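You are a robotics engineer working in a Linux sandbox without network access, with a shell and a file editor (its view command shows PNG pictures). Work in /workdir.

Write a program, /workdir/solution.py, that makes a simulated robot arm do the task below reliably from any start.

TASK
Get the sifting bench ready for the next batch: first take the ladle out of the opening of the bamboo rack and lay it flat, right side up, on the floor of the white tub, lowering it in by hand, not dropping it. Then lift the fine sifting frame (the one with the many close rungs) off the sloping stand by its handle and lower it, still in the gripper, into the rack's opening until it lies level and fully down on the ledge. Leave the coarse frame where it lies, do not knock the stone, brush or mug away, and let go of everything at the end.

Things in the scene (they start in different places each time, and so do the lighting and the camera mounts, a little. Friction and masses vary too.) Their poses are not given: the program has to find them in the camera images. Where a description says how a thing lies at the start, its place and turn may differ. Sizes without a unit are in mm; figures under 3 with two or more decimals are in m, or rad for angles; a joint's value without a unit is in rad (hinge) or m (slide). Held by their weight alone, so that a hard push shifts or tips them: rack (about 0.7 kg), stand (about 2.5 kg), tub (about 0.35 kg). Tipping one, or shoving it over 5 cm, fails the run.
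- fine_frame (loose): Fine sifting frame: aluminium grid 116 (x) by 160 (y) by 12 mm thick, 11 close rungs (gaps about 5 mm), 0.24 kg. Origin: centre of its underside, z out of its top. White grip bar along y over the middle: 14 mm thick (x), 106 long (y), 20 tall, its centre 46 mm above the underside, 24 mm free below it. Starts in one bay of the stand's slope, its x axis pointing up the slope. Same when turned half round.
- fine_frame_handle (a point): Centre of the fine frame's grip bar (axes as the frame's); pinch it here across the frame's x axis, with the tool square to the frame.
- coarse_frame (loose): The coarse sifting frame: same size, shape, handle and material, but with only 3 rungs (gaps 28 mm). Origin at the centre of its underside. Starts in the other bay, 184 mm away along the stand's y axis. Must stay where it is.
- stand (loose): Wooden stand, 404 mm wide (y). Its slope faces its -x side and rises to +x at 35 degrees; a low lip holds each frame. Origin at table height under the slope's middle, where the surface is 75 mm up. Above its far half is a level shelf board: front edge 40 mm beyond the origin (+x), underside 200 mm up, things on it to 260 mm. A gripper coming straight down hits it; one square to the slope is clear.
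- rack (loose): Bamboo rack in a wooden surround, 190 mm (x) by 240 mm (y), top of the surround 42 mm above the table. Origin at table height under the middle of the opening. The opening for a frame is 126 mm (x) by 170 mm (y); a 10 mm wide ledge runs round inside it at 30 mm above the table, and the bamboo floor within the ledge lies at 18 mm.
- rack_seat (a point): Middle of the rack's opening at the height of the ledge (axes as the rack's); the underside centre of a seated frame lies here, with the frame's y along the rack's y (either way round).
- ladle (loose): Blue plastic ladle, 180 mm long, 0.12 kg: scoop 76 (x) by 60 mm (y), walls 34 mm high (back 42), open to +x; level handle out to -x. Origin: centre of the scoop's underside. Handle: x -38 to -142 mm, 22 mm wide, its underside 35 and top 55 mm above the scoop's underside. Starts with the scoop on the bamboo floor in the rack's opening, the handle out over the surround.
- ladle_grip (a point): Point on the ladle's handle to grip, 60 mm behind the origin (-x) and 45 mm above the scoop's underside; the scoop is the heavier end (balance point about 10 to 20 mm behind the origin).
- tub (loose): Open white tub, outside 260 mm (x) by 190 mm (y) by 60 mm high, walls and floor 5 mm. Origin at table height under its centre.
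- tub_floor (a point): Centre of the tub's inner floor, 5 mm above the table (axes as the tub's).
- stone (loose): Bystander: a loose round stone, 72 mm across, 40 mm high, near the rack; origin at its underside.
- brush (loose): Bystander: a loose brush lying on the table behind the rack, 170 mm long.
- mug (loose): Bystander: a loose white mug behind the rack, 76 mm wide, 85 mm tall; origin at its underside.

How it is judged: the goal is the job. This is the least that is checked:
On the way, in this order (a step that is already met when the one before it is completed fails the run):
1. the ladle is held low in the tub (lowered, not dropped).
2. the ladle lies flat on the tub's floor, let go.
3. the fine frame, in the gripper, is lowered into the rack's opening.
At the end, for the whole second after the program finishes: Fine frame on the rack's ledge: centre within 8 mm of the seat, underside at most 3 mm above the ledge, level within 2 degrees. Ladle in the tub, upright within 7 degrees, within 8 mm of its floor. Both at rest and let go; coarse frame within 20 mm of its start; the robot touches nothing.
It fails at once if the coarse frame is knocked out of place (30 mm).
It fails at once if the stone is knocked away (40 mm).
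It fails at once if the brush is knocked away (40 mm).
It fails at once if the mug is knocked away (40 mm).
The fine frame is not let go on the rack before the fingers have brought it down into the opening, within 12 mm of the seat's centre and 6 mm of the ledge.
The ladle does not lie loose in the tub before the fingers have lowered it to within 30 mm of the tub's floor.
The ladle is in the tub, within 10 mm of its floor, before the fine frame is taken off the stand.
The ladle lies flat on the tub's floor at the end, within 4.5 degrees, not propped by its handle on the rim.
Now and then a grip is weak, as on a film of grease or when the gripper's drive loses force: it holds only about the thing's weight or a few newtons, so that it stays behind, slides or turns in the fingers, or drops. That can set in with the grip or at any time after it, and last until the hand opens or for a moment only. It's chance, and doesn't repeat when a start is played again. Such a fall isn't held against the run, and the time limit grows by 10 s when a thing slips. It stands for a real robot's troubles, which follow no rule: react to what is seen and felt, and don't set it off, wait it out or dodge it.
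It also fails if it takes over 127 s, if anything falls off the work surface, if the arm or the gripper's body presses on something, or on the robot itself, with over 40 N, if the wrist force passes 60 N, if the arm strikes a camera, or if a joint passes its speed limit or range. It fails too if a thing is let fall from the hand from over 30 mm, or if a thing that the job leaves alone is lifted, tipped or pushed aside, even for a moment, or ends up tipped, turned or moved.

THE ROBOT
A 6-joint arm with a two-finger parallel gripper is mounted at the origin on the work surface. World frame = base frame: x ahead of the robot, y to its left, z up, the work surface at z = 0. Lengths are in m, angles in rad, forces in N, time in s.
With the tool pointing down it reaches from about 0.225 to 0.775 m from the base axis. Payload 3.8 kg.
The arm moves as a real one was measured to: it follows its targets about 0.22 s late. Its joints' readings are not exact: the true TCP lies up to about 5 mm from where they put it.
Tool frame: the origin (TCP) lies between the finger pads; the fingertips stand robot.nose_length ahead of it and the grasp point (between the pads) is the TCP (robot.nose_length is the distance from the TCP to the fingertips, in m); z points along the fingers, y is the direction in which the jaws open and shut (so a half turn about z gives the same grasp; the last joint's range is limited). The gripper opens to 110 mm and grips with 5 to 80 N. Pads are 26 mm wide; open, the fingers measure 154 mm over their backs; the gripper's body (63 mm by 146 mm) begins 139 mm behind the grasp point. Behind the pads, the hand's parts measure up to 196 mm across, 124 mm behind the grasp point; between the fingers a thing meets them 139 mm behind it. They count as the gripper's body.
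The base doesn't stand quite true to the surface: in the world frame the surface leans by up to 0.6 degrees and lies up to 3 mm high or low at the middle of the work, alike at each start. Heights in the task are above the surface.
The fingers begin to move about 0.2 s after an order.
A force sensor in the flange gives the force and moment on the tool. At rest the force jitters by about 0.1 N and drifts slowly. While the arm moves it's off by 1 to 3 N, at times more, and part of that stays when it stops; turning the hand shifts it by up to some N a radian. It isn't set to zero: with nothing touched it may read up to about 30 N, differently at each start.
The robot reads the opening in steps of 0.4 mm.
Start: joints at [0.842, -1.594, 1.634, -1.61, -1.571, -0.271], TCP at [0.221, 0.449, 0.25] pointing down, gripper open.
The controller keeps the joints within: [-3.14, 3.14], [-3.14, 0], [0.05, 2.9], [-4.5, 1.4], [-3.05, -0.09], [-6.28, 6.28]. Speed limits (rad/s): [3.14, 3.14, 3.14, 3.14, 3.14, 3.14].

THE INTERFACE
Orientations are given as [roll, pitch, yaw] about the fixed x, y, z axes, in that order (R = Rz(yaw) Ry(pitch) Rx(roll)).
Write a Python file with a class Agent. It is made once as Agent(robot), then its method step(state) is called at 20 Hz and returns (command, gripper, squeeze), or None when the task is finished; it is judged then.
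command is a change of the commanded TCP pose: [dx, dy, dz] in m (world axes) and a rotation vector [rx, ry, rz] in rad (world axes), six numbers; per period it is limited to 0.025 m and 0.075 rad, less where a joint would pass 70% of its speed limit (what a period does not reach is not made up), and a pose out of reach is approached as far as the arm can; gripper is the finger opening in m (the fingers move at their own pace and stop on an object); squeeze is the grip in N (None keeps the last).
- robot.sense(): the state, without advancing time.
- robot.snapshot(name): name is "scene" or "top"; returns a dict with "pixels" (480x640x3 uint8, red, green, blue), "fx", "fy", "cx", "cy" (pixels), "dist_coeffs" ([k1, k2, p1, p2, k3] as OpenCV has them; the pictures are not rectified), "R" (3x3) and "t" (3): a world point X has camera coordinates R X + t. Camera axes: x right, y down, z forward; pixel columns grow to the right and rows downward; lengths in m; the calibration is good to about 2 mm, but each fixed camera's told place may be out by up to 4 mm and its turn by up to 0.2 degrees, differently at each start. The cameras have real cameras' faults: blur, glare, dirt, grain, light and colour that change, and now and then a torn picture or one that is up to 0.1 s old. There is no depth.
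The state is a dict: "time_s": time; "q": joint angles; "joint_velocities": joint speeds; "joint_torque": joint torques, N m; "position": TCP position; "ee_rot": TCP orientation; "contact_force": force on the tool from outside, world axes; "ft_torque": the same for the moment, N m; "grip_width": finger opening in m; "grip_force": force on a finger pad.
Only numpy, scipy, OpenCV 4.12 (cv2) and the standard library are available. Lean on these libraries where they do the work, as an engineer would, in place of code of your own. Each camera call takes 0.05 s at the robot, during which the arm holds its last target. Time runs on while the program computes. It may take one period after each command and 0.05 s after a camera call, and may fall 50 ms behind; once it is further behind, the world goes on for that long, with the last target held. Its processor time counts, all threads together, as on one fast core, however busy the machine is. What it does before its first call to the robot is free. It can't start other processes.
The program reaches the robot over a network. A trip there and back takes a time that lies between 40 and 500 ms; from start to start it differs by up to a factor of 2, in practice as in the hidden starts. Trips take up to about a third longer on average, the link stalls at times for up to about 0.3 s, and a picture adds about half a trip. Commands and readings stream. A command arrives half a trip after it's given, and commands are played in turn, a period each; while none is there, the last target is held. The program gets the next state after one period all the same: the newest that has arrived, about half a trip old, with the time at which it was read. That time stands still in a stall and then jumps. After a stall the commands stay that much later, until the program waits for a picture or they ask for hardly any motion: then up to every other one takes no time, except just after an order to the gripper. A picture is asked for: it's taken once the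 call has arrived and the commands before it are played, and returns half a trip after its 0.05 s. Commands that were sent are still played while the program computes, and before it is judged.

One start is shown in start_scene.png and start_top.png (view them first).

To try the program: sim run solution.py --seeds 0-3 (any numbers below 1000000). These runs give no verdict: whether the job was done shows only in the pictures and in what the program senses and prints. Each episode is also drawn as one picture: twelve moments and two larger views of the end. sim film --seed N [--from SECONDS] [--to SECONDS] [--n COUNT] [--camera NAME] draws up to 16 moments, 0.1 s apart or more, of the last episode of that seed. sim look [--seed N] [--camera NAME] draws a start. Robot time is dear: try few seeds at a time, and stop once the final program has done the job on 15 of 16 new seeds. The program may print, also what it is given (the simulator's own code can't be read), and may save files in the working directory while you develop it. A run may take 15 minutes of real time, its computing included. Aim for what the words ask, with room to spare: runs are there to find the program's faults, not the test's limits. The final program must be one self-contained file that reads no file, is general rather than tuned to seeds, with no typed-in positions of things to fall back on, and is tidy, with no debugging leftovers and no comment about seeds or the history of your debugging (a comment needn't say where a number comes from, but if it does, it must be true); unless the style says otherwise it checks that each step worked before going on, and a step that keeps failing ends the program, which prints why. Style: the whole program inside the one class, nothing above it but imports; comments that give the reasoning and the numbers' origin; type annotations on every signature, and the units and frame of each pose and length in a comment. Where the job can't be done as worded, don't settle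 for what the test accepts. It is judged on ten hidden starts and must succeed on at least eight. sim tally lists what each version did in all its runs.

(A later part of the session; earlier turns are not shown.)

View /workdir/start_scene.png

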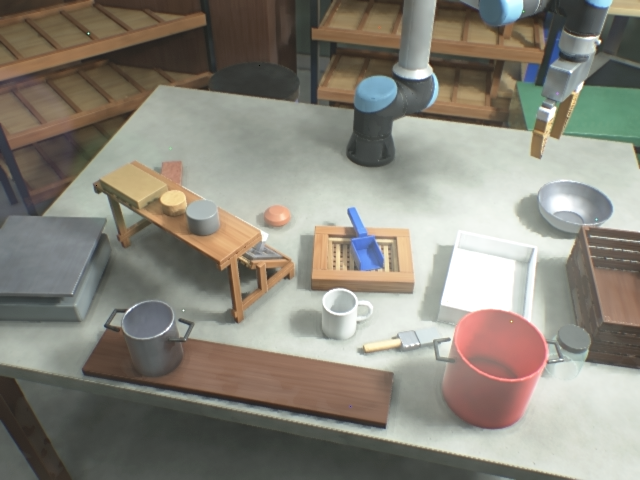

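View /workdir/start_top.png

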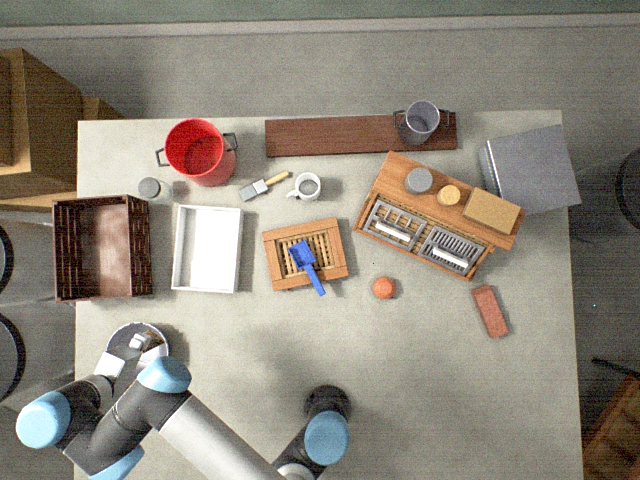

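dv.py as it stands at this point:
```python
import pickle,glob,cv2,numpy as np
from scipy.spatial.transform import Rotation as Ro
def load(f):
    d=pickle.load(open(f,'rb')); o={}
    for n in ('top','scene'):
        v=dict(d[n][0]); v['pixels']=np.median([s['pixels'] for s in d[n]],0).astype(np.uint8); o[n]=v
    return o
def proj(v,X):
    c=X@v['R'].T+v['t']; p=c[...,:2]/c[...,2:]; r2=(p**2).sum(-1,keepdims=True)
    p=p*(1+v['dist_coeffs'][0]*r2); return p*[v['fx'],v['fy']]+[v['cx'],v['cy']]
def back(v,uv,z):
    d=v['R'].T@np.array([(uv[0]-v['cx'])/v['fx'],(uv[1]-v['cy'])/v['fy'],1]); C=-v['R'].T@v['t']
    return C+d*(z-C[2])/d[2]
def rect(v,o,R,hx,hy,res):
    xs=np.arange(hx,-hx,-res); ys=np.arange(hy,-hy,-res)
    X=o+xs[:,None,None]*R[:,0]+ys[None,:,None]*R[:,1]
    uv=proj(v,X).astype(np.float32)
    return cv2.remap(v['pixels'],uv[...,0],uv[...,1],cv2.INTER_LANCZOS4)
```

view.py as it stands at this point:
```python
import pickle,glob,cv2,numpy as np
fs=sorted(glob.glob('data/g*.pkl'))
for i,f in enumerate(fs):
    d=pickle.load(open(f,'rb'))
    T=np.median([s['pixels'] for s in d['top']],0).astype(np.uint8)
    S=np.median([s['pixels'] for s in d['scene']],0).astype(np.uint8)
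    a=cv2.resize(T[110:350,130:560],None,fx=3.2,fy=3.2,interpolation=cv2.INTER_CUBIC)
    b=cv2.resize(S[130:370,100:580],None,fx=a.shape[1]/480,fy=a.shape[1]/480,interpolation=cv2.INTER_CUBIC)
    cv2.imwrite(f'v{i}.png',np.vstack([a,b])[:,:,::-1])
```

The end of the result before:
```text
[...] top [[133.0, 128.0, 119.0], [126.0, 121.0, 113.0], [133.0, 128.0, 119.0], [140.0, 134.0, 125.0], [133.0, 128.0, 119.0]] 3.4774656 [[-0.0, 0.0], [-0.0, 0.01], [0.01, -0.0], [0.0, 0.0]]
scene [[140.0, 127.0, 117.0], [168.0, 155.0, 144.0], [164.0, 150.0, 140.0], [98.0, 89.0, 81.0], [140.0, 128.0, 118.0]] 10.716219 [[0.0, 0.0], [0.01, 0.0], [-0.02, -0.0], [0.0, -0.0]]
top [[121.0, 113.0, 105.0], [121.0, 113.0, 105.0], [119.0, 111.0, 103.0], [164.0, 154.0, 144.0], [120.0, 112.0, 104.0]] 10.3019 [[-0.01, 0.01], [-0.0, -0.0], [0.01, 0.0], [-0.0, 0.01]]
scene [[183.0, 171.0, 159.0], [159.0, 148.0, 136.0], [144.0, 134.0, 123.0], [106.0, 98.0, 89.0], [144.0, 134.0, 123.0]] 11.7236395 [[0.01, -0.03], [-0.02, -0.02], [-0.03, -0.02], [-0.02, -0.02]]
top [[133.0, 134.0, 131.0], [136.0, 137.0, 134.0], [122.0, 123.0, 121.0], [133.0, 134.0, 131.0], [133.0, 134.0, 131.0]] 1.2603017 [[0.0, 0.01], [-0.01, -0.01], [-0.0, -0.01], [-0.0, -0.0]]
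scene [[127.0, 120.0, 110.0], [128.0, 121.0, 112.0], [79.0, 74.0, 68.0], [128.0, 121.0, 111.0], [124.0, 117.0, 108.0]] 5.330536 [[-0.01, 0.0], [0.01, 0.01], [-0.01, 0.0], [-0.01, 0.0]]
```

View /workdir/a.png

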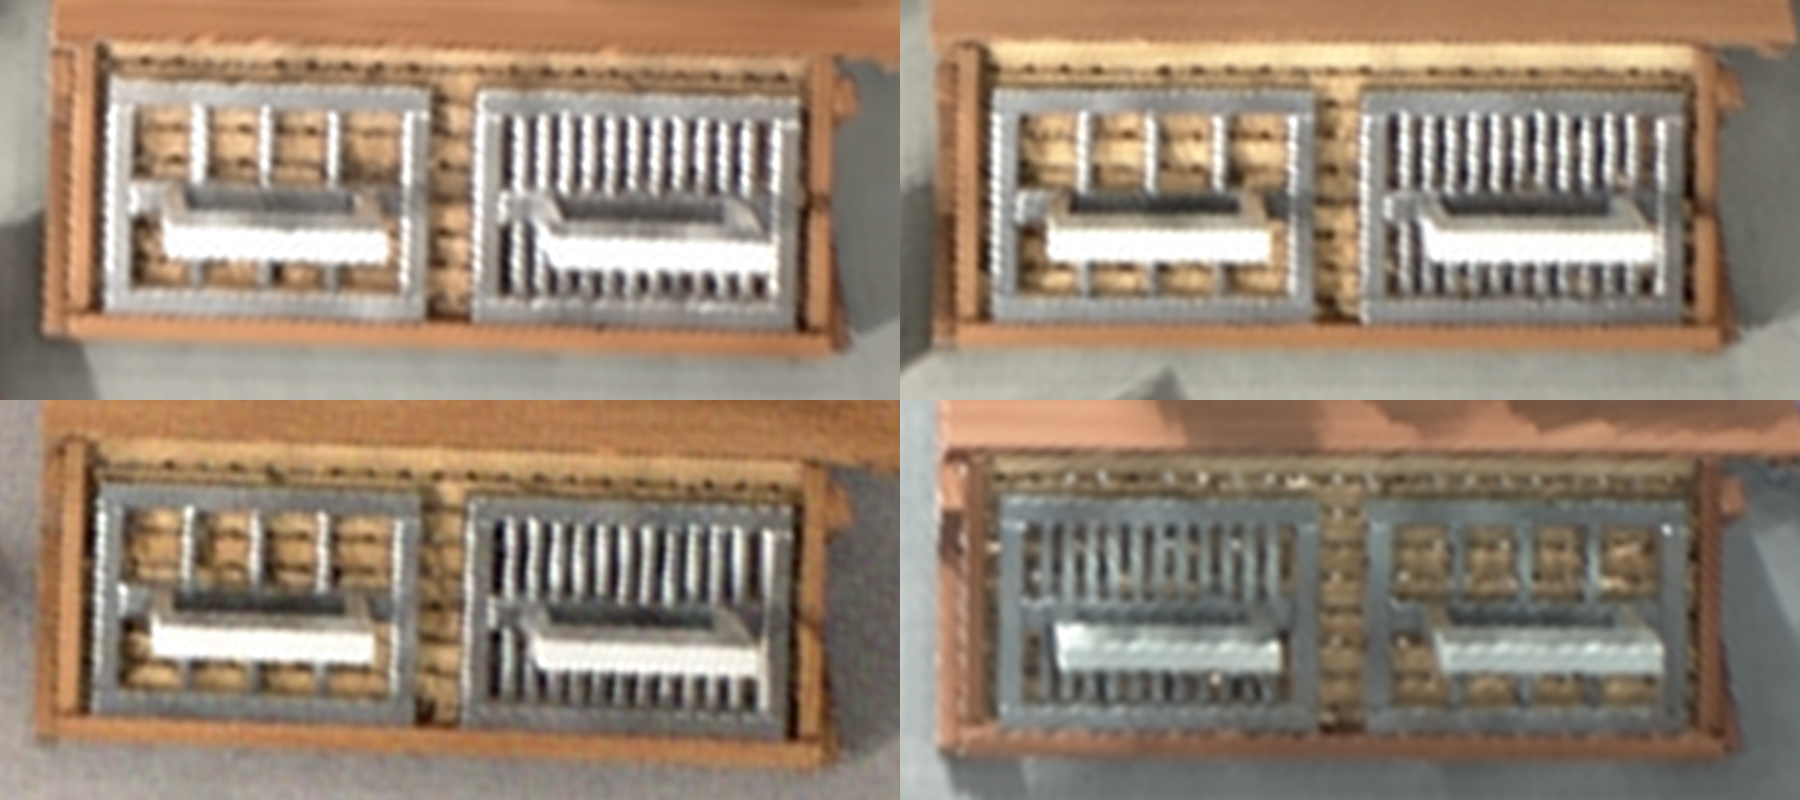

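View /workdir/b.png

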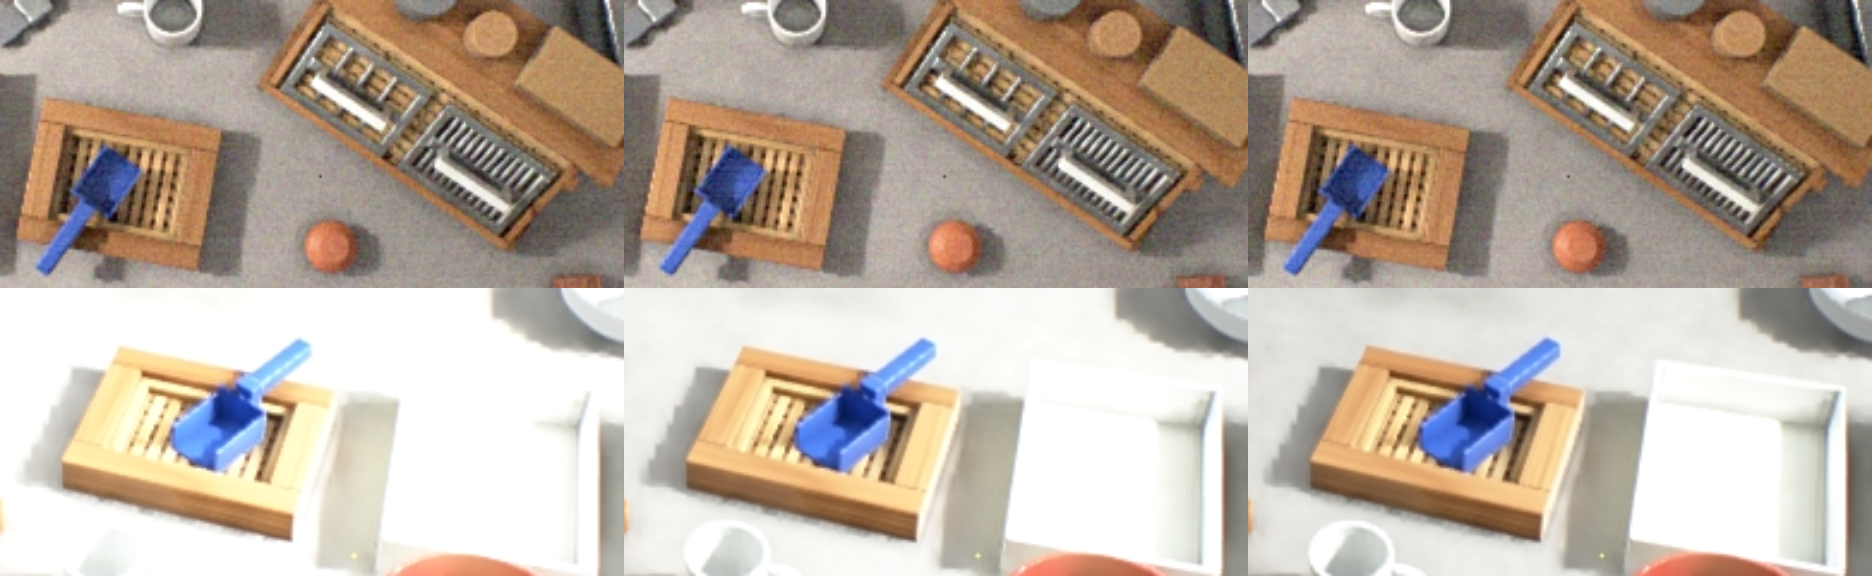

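```bash
cd /workdir; cat > vis.py <<'E'
import itertools
from typing import Any, Generator, Optional, Sequence

import cv2
import numpy as np
from scipy.optimize import differential_evolution
from scipy.spatial.transform import Rotation


class Agent:
    LIGHT, WOOD, BLUE = range(3)
    RACK = [(WOOD, 1, [(-95, 95, -120, 120, 0, 42)])]
    TUB = [(LIGHT, 1, [(-130, 130, -95, -90, 0, 60), (-130, 130, 90, 95, 0, 60),
                       (-130, -125, -95, 95, 0, 60), (125, 130, -95, 95, 0, 60), (-130, 130, -95, 95, 0, 5)])]
    LADLE = [(BLUE, 1, [(-38, 38, -30, 30, 0, 3), (-38, 38, -30, -27, 0, 34), (-38, 38, 27, 30, 0, 34),
                        (-38, -35, -30, 30, 0, 42), (-142, -38, -11, 11, 35, 55)])]
    FRAME = [(WOOD, -1, [(-58, -45, -80, 80, 0, 12), (45, 58, -80, 80, 0, 12), (-58, 58, -80, -67, 0, 12),
                         (-58, 58, 67, 80, 0, 12), (-46, 46, -68, 68, 0, 1)]),
             (LIGHT, 1, [(-7, 7, -53, 53, 36, 56)])]
    AREA = (0.15, 0.90, -0.60, 0.60)
    CELL = 0.004

    @staticmethod
    def _pose(xyz=(0, 0, 0), rpy=(0, 0, 0)):
        T = np.eye(4)
        T[:3, :3] = Rotation.from_euler("xyz", rpy).as_matrix()
        T[:3, 3] = xyz
        return T

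    @staticmethod
    def _pixels(P, pts):
        h = P[..., :3] @ pts.T + P[..., 3:]
        return (h[..., 0, :] / h[..., 2, :]).astype(np.float32), (h[..., 1, :] / h[..., 2, :]).astype(np.float32)

    def _view(self, shots, shift=np.zeros(3)):
        s = shots[0]
        K = np.array([[s["fx"], 0, s["cx"]], [0, s["fy"], s["cy"]], [0, 0, 1]])
        R, t = np.asarray(s["R"]), np.asarray(s["t"])
        t = t - R @ shift
        P = K @ np.c_[R, t]
        gx, gy = np.meshgrid(np.linspace(0.2, 0.7, 30), np.linspace(-0.4, 0.4, 40))
        u, v = self._pixels(P, np.c_[gx.ravel(), gy.ravel(), np.zeros(gx.size)])
        stack = []
        for shot in shots:
            rgb = shot["pixels"].astype(np.float32)
            table = cv2.remap(rgb, u[None], v[None], cv2.INTER_LINEAR)[0]
            level = table.mean(1)
            tint = np.median(table / (level[:, None] + 1), 0)
            stack.append(rgb / (tint * np.median(level) + 1))
        if len(stack) == 3:
            a, b, c = stack
            rgb = np.maximum(np.minimum(a, b), np.minimum(np.maximum(a, b), c))
        else:
            rgb = sum(stack) / len(stack)
        if np.any(s["dist_coeffs"]):
            rgb = cv2.undistort(rgb, K, np.asarray(s["dist_coeffs"]))
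        r, g, b = cv2.split(rgb)
        light = (r + g + b) / 3
        scale = cv2.GaussianBlur(light, (0, 0), 1.0) * 0.6 + 0.3
        maps = cv2.merge([light, np.maximum(r - b, -0.05) / scale, np.maximum(b - (r + g) / 2, -0.0) / scale])
        return {"P": P, "eye": -R.T @ t, "maps": maps, "rgb": rgb}

    def _ortho(self, view, z):
        x0, x1, y0, y1 = self.AREA
        gx, gy = np.meshgrid(np.arange(x0, x1, self.CELL), np.arange(y0, y1, self.CELL))
        u, v = self._pixels(view["P"], np.c_[gx.ravel(), gy.ravel(), np.full(gx.size, z)])
        return cv2.remap(cv2.GaussianBlur(view["maps"], (0, 0), 1.0), u.reshape(gx.shape), v.reshape(gx.shape),
                         cv2.INTER_LINEAR, borderMode=cv2.BORDER_REPLICATE)

    def _search(self, plan, patches, yaws):
        reach = max(np.hypot(max(abs(p[1]), abs(p[2])), max(abs(p[3]), abs(p[4]))) for p in patches)
        n = int(reach / 1000 / self.CELL) + 1
        gx, gy = np.meshgrid(*[np.arange(-n, n + 1) * self.CELL * 1000] * 2)
        best = (-np.inf, None)
        for yaw in yaws:
            x, y = gx * np.cos(yaw) + gy * np.sin(yaw), gy * np.cos(yaw) - gx * np.sin(yaw)
            kernel = np.zeros(gx.shape, np.float32)
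            for weight, x0, x1, y0, y1 in patches:
                kernel[(x >= x0) & (x <= x1) & (y >= y0) & (y <= y1)] = weight
            up, down = np.maximum(kernel, 0), np.maximum(-kernel, 0)
            match = cv2.filter2D(plan, -1, up / up.sum() - down / down.sum(), borderType=cv2.BORDER_REPLICATE)
            _, peak, _, (i, j) = cv2.minMaxLoc(match)
            if peak > best[0]:
                best = (peak, self._pose((self.AREA[0] + i * self.CELL, self.AREA[2] + j * self.CELL, 0), (0, 0, yaw)))
        return best

    @staticmethod
    def _hit(eye, pts, boxes):
        """Share of the way from eye to each point at which the ray enters a box."""
        d = (pts - eye)[:, None, :, None] + 1e-12
        t = (boxes.reshape(-1, 3, 2) - eye[:, None]) / d
        near, far = t.min(3).max(2), t.max(3).min(2)
        return np.where(near < far, near, np.inf).min(1)

    def _edges(self, model, pose, view, hiders):
        eye = pose[:3, :3].T @ (view["eye"] - pose[:3, 3])
        solid = np.array([b for part in model for b in part[2]]) / 1000
        out = []
        for channel, sign, boxes in model:
            boxes = np.array(boxes) / 1000
            pts, along = [], []
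            for box, axis in itertools.product(boxes.reshape(-1, 3, 2), range(3)):
                n = int((box[axis, 1] - box[axis, 0]) / 0.007)
                ticks = list(box)
                ticks[axis] = np.linspace(*box[axis], 2 * n + 1)[1::2]
                p = np.stack(np.meshgrid(*ticks), -1).reshape(-1, 3)
                pts.append(p)
                along.append(np.tile(np.eye(3)[axis], (len(p), 1)))
            pts, along = np.vstack(pts), np.vstack(along)
            across = np.cross(along, pts - eye)
            size = np.linalg.norm(across, axis=1, keepdims=True)
            across /= size
            side = (np.isfinite(self._hit(eye, pts - 0.001 * across, boxes)).astype(float)
                    - np.isfinite(self._hit(eye, pts + 0.001 * across, boxes)))
            seen = (self._hit(eye, pts, solid + np.tile([2e-4, -2e-4], 3)) > 0.9995) & (size[:, 0] > 0.4 * np.linalg.norm(eye))
            for where, blocks in hiders:
                to = np.linalg.inv(where)
                M = to @ pose
                seen &= self._hit(to[:3, :3] @ view["eye"] + to[:3, 3], pts @ M[:3, :3].T + M[:3, 3], np.array(blocks) / 1000) > 1
            P = view["P"] @ pose
            normal = np.subtract(self._pixels(P, pts + 0.005 * across), self._pixels(P, pts)).T
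            normal /= np.linalg.norm(normal, axis=1, keepdims=True)
            out.append(np.c_[pts, normal, np.outer(side * sign, np.eye(3)[channel])][seen])
        return np.vstack(out)

    def _score(self, poses, edges, view, maps, step):
        u, v = self._pixels(view["P"] @ poses, edges[:, :3])
        du, dv = (step * edges[:, 3:5].T).astype(np.float32)
        jump = (cv2.remap(maps, u - du, v - dv, cv2.INTER_LINEAR, borderMode=cv2.BORDER_REPLICATE)
                - cv2.remap(maps, u + du, v + dv, cv2.INTER_LINEAR, borderMode=cv2.BORDER_REPLICATE))
        signed = np.einsum("nmc,mc->nm", jump, edges[:, 5:].astype(np.float32))
        plain = np.sqrt(np.einsum("nmc,nmc->nm", jump, jump))
        return (signed / (np.abs(signed) + 0.3) + 0.5 * plain / (plain + 0.3)).sum(1)

    def _fit(self, model, guess, views, span, hiders=(), pivot=None, stages=((2.0, 1.0), (0.8, 0.35))):
        """span: +- (x,y,z,rx,ry,rz) in the axes of pivot."""
        span = np.asarray(span, float)
        free = span > 0
        pose = guess
        for blur, share in stages:
            axes = np.eye(4) if pivot is None else pivot
            local = np.linalg.inv(guess) @ pivot if pivot is not None else np.eye(4)
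            before, after = pose @ local, np.linalg.inv(local)
            data = [(self._edges(model, pose, v, hiders), v, cv2.GaussianBlur(v["maps"], (0, 0), blur)) for v in views]
            data = [d for d in data if len(d[0])]
            count = sum(len(d[0]) for d in data)

            def moved(x):
                full = np.zeros((x.shape[1], 6))
                full[:, free] = x.T
                T = np.tile(np.eye(4), (len(full), 1, 1))
                T[:, :3, :3] = Rotation.from_rotvec(full[:, 3:]).as_matrix()
                T[:, :3, 3] = full[:, :3]
                return before @ T @ after

            def cost(x):
                poses = moved(x)
                return -sum(self._score(poses, *d, max(blur, 1.0)) for d in data) / count

            found = differential_evolution(cost, np.c_[-span[free], span[free]] * share, x0=np.zeros(free.sum()), popsize=10, maxiter=10 + 5 * int(free.sum()),
                                           tol=1e-4, mutation=(0.4, 0.8), recombination=0.9, rng=0, polish=False, vectorized=True, updating="deferred")
            pose = moved(found.x[:, None])[0]
        return pose, -found.fun

    def survey(self, top, scene_shots):
        flat = (0.02, 0.02, 0, 0, 0, 0.15)
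        plan = self._ortho(top, 0.05)
        s1, ladle = self._search(np.clip(plan[..., 2], 0, 0.8), [(-1, -165, 60, -55, 55), (1, -142, -38, -11, 11), (1, -38, 38, -30, 30)], np.radians(np.arange(0, 360, 10)))
        ladle[2, 3] = 0.018
        ladle, q1 = self._fit(self.LADLE, ladle, [top], flat)
        s2, rack = self._search(np.clip(plan[..., 1] + plan[..., 2], 0, 0.35), [(-1, -115, 115, -140, 140), (1, -95, 95, -120, 120)], np.radians(np.arange(0, 180, 6)))
        hid = [(ladle, [(-147, 43, -16, 16, 30, 60)])]
        rack, q2 = self._fit(self.RACK, rack, [top], flat, hid)
        scene = self._view(scene_shots)
        rack2, q3 = self._fit(self.RACK, rack, [scene], (0.02, 0.02, 0, 0, 0, 0.03), hid)
        shift = rack[:3, 3] - rack2[:3, 3]
        scene = self._view(scene_shots, shift)
        s3, tub = self._search(np.clip(plan[..., 0] - plan[..., 1], 0.7, 1.6), [(-1, -150, 150, -115, 115), (1, -130, 130, -95, 95)], np.radians(np.arange(0, 180, 6)))
        tub, q4 = self._fit(self.TUB, tub, [top, scene], (0.03, 0.03, 0, 0, 0, 0.15))
        l6, q5 = self._fit(self.LADLE, ladle, [top, scene], (0.01, 0.01, 0.01, 0.2, 0.2, 0.1))
        plan = self._ortho(top, 0.085)
        s4, stand = self._search(np.clip(plan[..., 1], 0, 0.35), [(1, -62, 170, -195, 195), (-1, -47, 47, -172, -12), (-1, -47, 47, 12, 172)], np.radians(np.arange(-180, 180, 6)))
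        frames = []
        for y in (-0.092, 0.092):
            g = stand @ self._pose((0.007, y, 0.075), (0, -np.radians(35), 0))
            frames.append(self._fit(self.FRAME, g, [top], (0.02, 0.02, 0, 0, 0, 0.12), pivot=stand @ self._pose((0, y, 0.075))))
        return dict(ladle=ladle, rack=rack, rack2=rack2, tub=tub, l6=l6, frames=frames, shift=shift, scene=scene, s=(s1, s2, s3, s4), q=(q1, q2, q3, q4, q5), stand=stand)
E
cat >> dv.py <<'E'
def desc(T): return np.r_[T[:3,3]*1000,Ro.from_matrix(T[:3,:3]).as_euler('xyz',degrees=True)].round(1).tolist()
def draw(A,v,items,roi,k):
    x0,x1,y0,y1=roi
    im=cv2.resize(np.clip(v['rgb'][y0:y1,x0:x1]*150,0,255).astype(np.uint8),None,fx=k,fy=k,interpolation=cv2.INTER_CUBIC)
    for it in items:
        m,T=it[:2]
        e=A._edges(m,T,v,it[2] if len(it)>2 else ())
        u,w=A._pixels(v['P']@T,e[:,:3])
        for a,b,s in zip(u,w,np.abs(e[:,5:]).sum(1)):
            cv2.circle(im,(int(((a-x0+.5)*k-.5)*16),int(((b-y0+.5)*k-.5)*16)),20,(0,255,0) if s else (255,0,255),-1,cv2.LINE_AA,4)
    return im[:,:,::-1]
E
cat > t2.py <<'E'
from dv import *
import time
cv2.setNumThreads(1)
from vis import Agent
A=Agent()
for i,f in enumerate(sorted(glob.glob('data/g*.pkl'))):
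    d=pickle.load(open(f,'rb')); t=time.process_time()
    top=A._view(d['top'][:3]); r=A.survey(top,d['scene'][:3])
    print('time',time.process_time()-t,np.round(r['s'],2),np.round(r['q'],2),r['shift'].round(4))
    for k in ('ladle','l6','rack','rack2','tub','stand'): print(k,desc(r[k]))
    for T,q in r['frames']: print('frame',desc(T),q)
    print(desc(np.linalg.inv(r['frames'][0][0])@r['frames'][1][0]))
    it=[(A.LADLE,r['l6']),(A.RACK,r['rack']),(A.TUB,r['tub'])]+[(A.FRAME,T) for T,q in r['frames']]
    cv2.imwrite(f'v{i}.png',np.vstack([draw(A,top,it,(130,520,170,340),4),draw(A,r['scene'],it[:3],(180,570,180,350),4)]))
E
OMP_NUM_THREADS=1 OPENBLAS_NUM_THREADS=1 python3 t2.py
```

View /workdir/v2.png

View /workdir/v3.png

```text
time 0.834510493 [0.37 0.21 0.32 0.24] [0.54 0.69 0.46 0.17 0.59] [0.0141 0.0011 0.    ]
ladle [548.4, 96.5, 18.0, 0.0, 0.0, 5.0]
l6 [548.8, 96.1, 19.5, 1.5, -1.9, 4.3]
rack [550.2, 87.3, 0.0, 0.0, 0.0, 168.8]
rack2 [536.1, 86.2, 0.0, 0.0, 0.0, 169.1]
tub [467.9, 386.7, 0.0, 0.0, 0.0, 83.9]
stand [898.0, 512.0, 0.0, 0.0, 0.0, -90.0]
frame [816.6, 485.4, 75.0, -0.0, -35.0, -82.7] 0.1276077777147293
frame [973.8, 478.4, 75.0, 0.0, -35.0, -80.7] 0.10077803581953049
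[22.0, 155.1, -15.4, 1.1, -0.0, 1.6]
time 0.8049378199999999 [0.6  0.3  0.35 0.21] [0.78 0.76 0.49 0.29 0.6 ] [-0.001  -0.0002  0.    ]
ladle [487.6, 12.4, 18.0, 0.0, 0.0, -15.2]
l6 [488.2, 12.9, 18.8, 0.3, -2.7, -14.5]
rack [488.2, 10.4, 0.0, 0.0, 0.0, -0.3]
rack2 [489.2, 10.6, 0.0, 0.0, 0.0, 0.3]
tub [455.7, 413.1, 0.0, 0.0, 0.0, 2.2]
stand [898.0, 500.0, 0.0, 0.0, 0.0, -90.0]
frame [789.5, 492.7, 75.0, 0.0, -35.0, -92.1] 0.12346983700990677
frame [1001.3, 485.1, 75.0, 0.0, -35.0, -97.0] 0.053021691739559174
[-0.1, 212.0, 0.1, -2.8, -0.1, -4.1]
time 0.8334602790000001 [0.61 0.27 0.46 0.25] [0.69 0.83 0.45 0.35 0.58] [0.0052 0.0005 0.    ]
ladle [473.5, 117.8, 18.0, 0.0, 0.0, -34.0]
l6 [473.7, 119.5, 17.2, 2.0, -1.8, -34.1]
rack [470.7, 100.1, 0.0, 0.0, 0.0, 170.5]
rack2 [465.4, 99.6, 0.0, 0.0, 0.0, 171.6]
tub [496.9, 391.0, 0.0, 0.0, 0.0, 175.3]
stand [750.0, -20.0, 0.0, 0.0, 0.0, 0.0]
frame [742.4, -101.3, 75.0, 0.0, -35.0, -0.3] 0.16483020782470703
frame [743.1, 60.7, 75.0, 0.0, -35.0, -0.1] 0.18920080363750458
[-0.2, 162.0, 0.1, 0.1, -0.0, 0.2]
time 0.8198115949999996 [0.58 0.29 0.39 0.22] [0.77 0.78 0.54 0.35 0.66] [-0.0069  0.0054  0.    ]
ladle [477.1, 62.8, 18.0, 0.0, 0.0, 25.0]
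l6 [476.8, 65.2, 20.4, 4.6, -2.7, 23.5]
rack [480.3, 84.0, 0.0, 0.0, 0.0, 174.5]
rack2 [487.2, 78.6, 0.0, 0.0, 0.0, 174.9]
tub [423.3, 361.6, 0.0, 0.0, 0.0, 3.3]
stand [898.0, 528.0, 0.0, 0.0, 0.0, -90.0]
frame [832.9, 512.9, 75.0, -0.0, -35.0, -92.2] 0.09787263721227646
frame [985.7, 528.1, 75.0, -0.0, -35.0, -94.5] 0.03217509761452675
[-17.2, 152.2, 12.0, -1.3, -0.0, -1.9]
```

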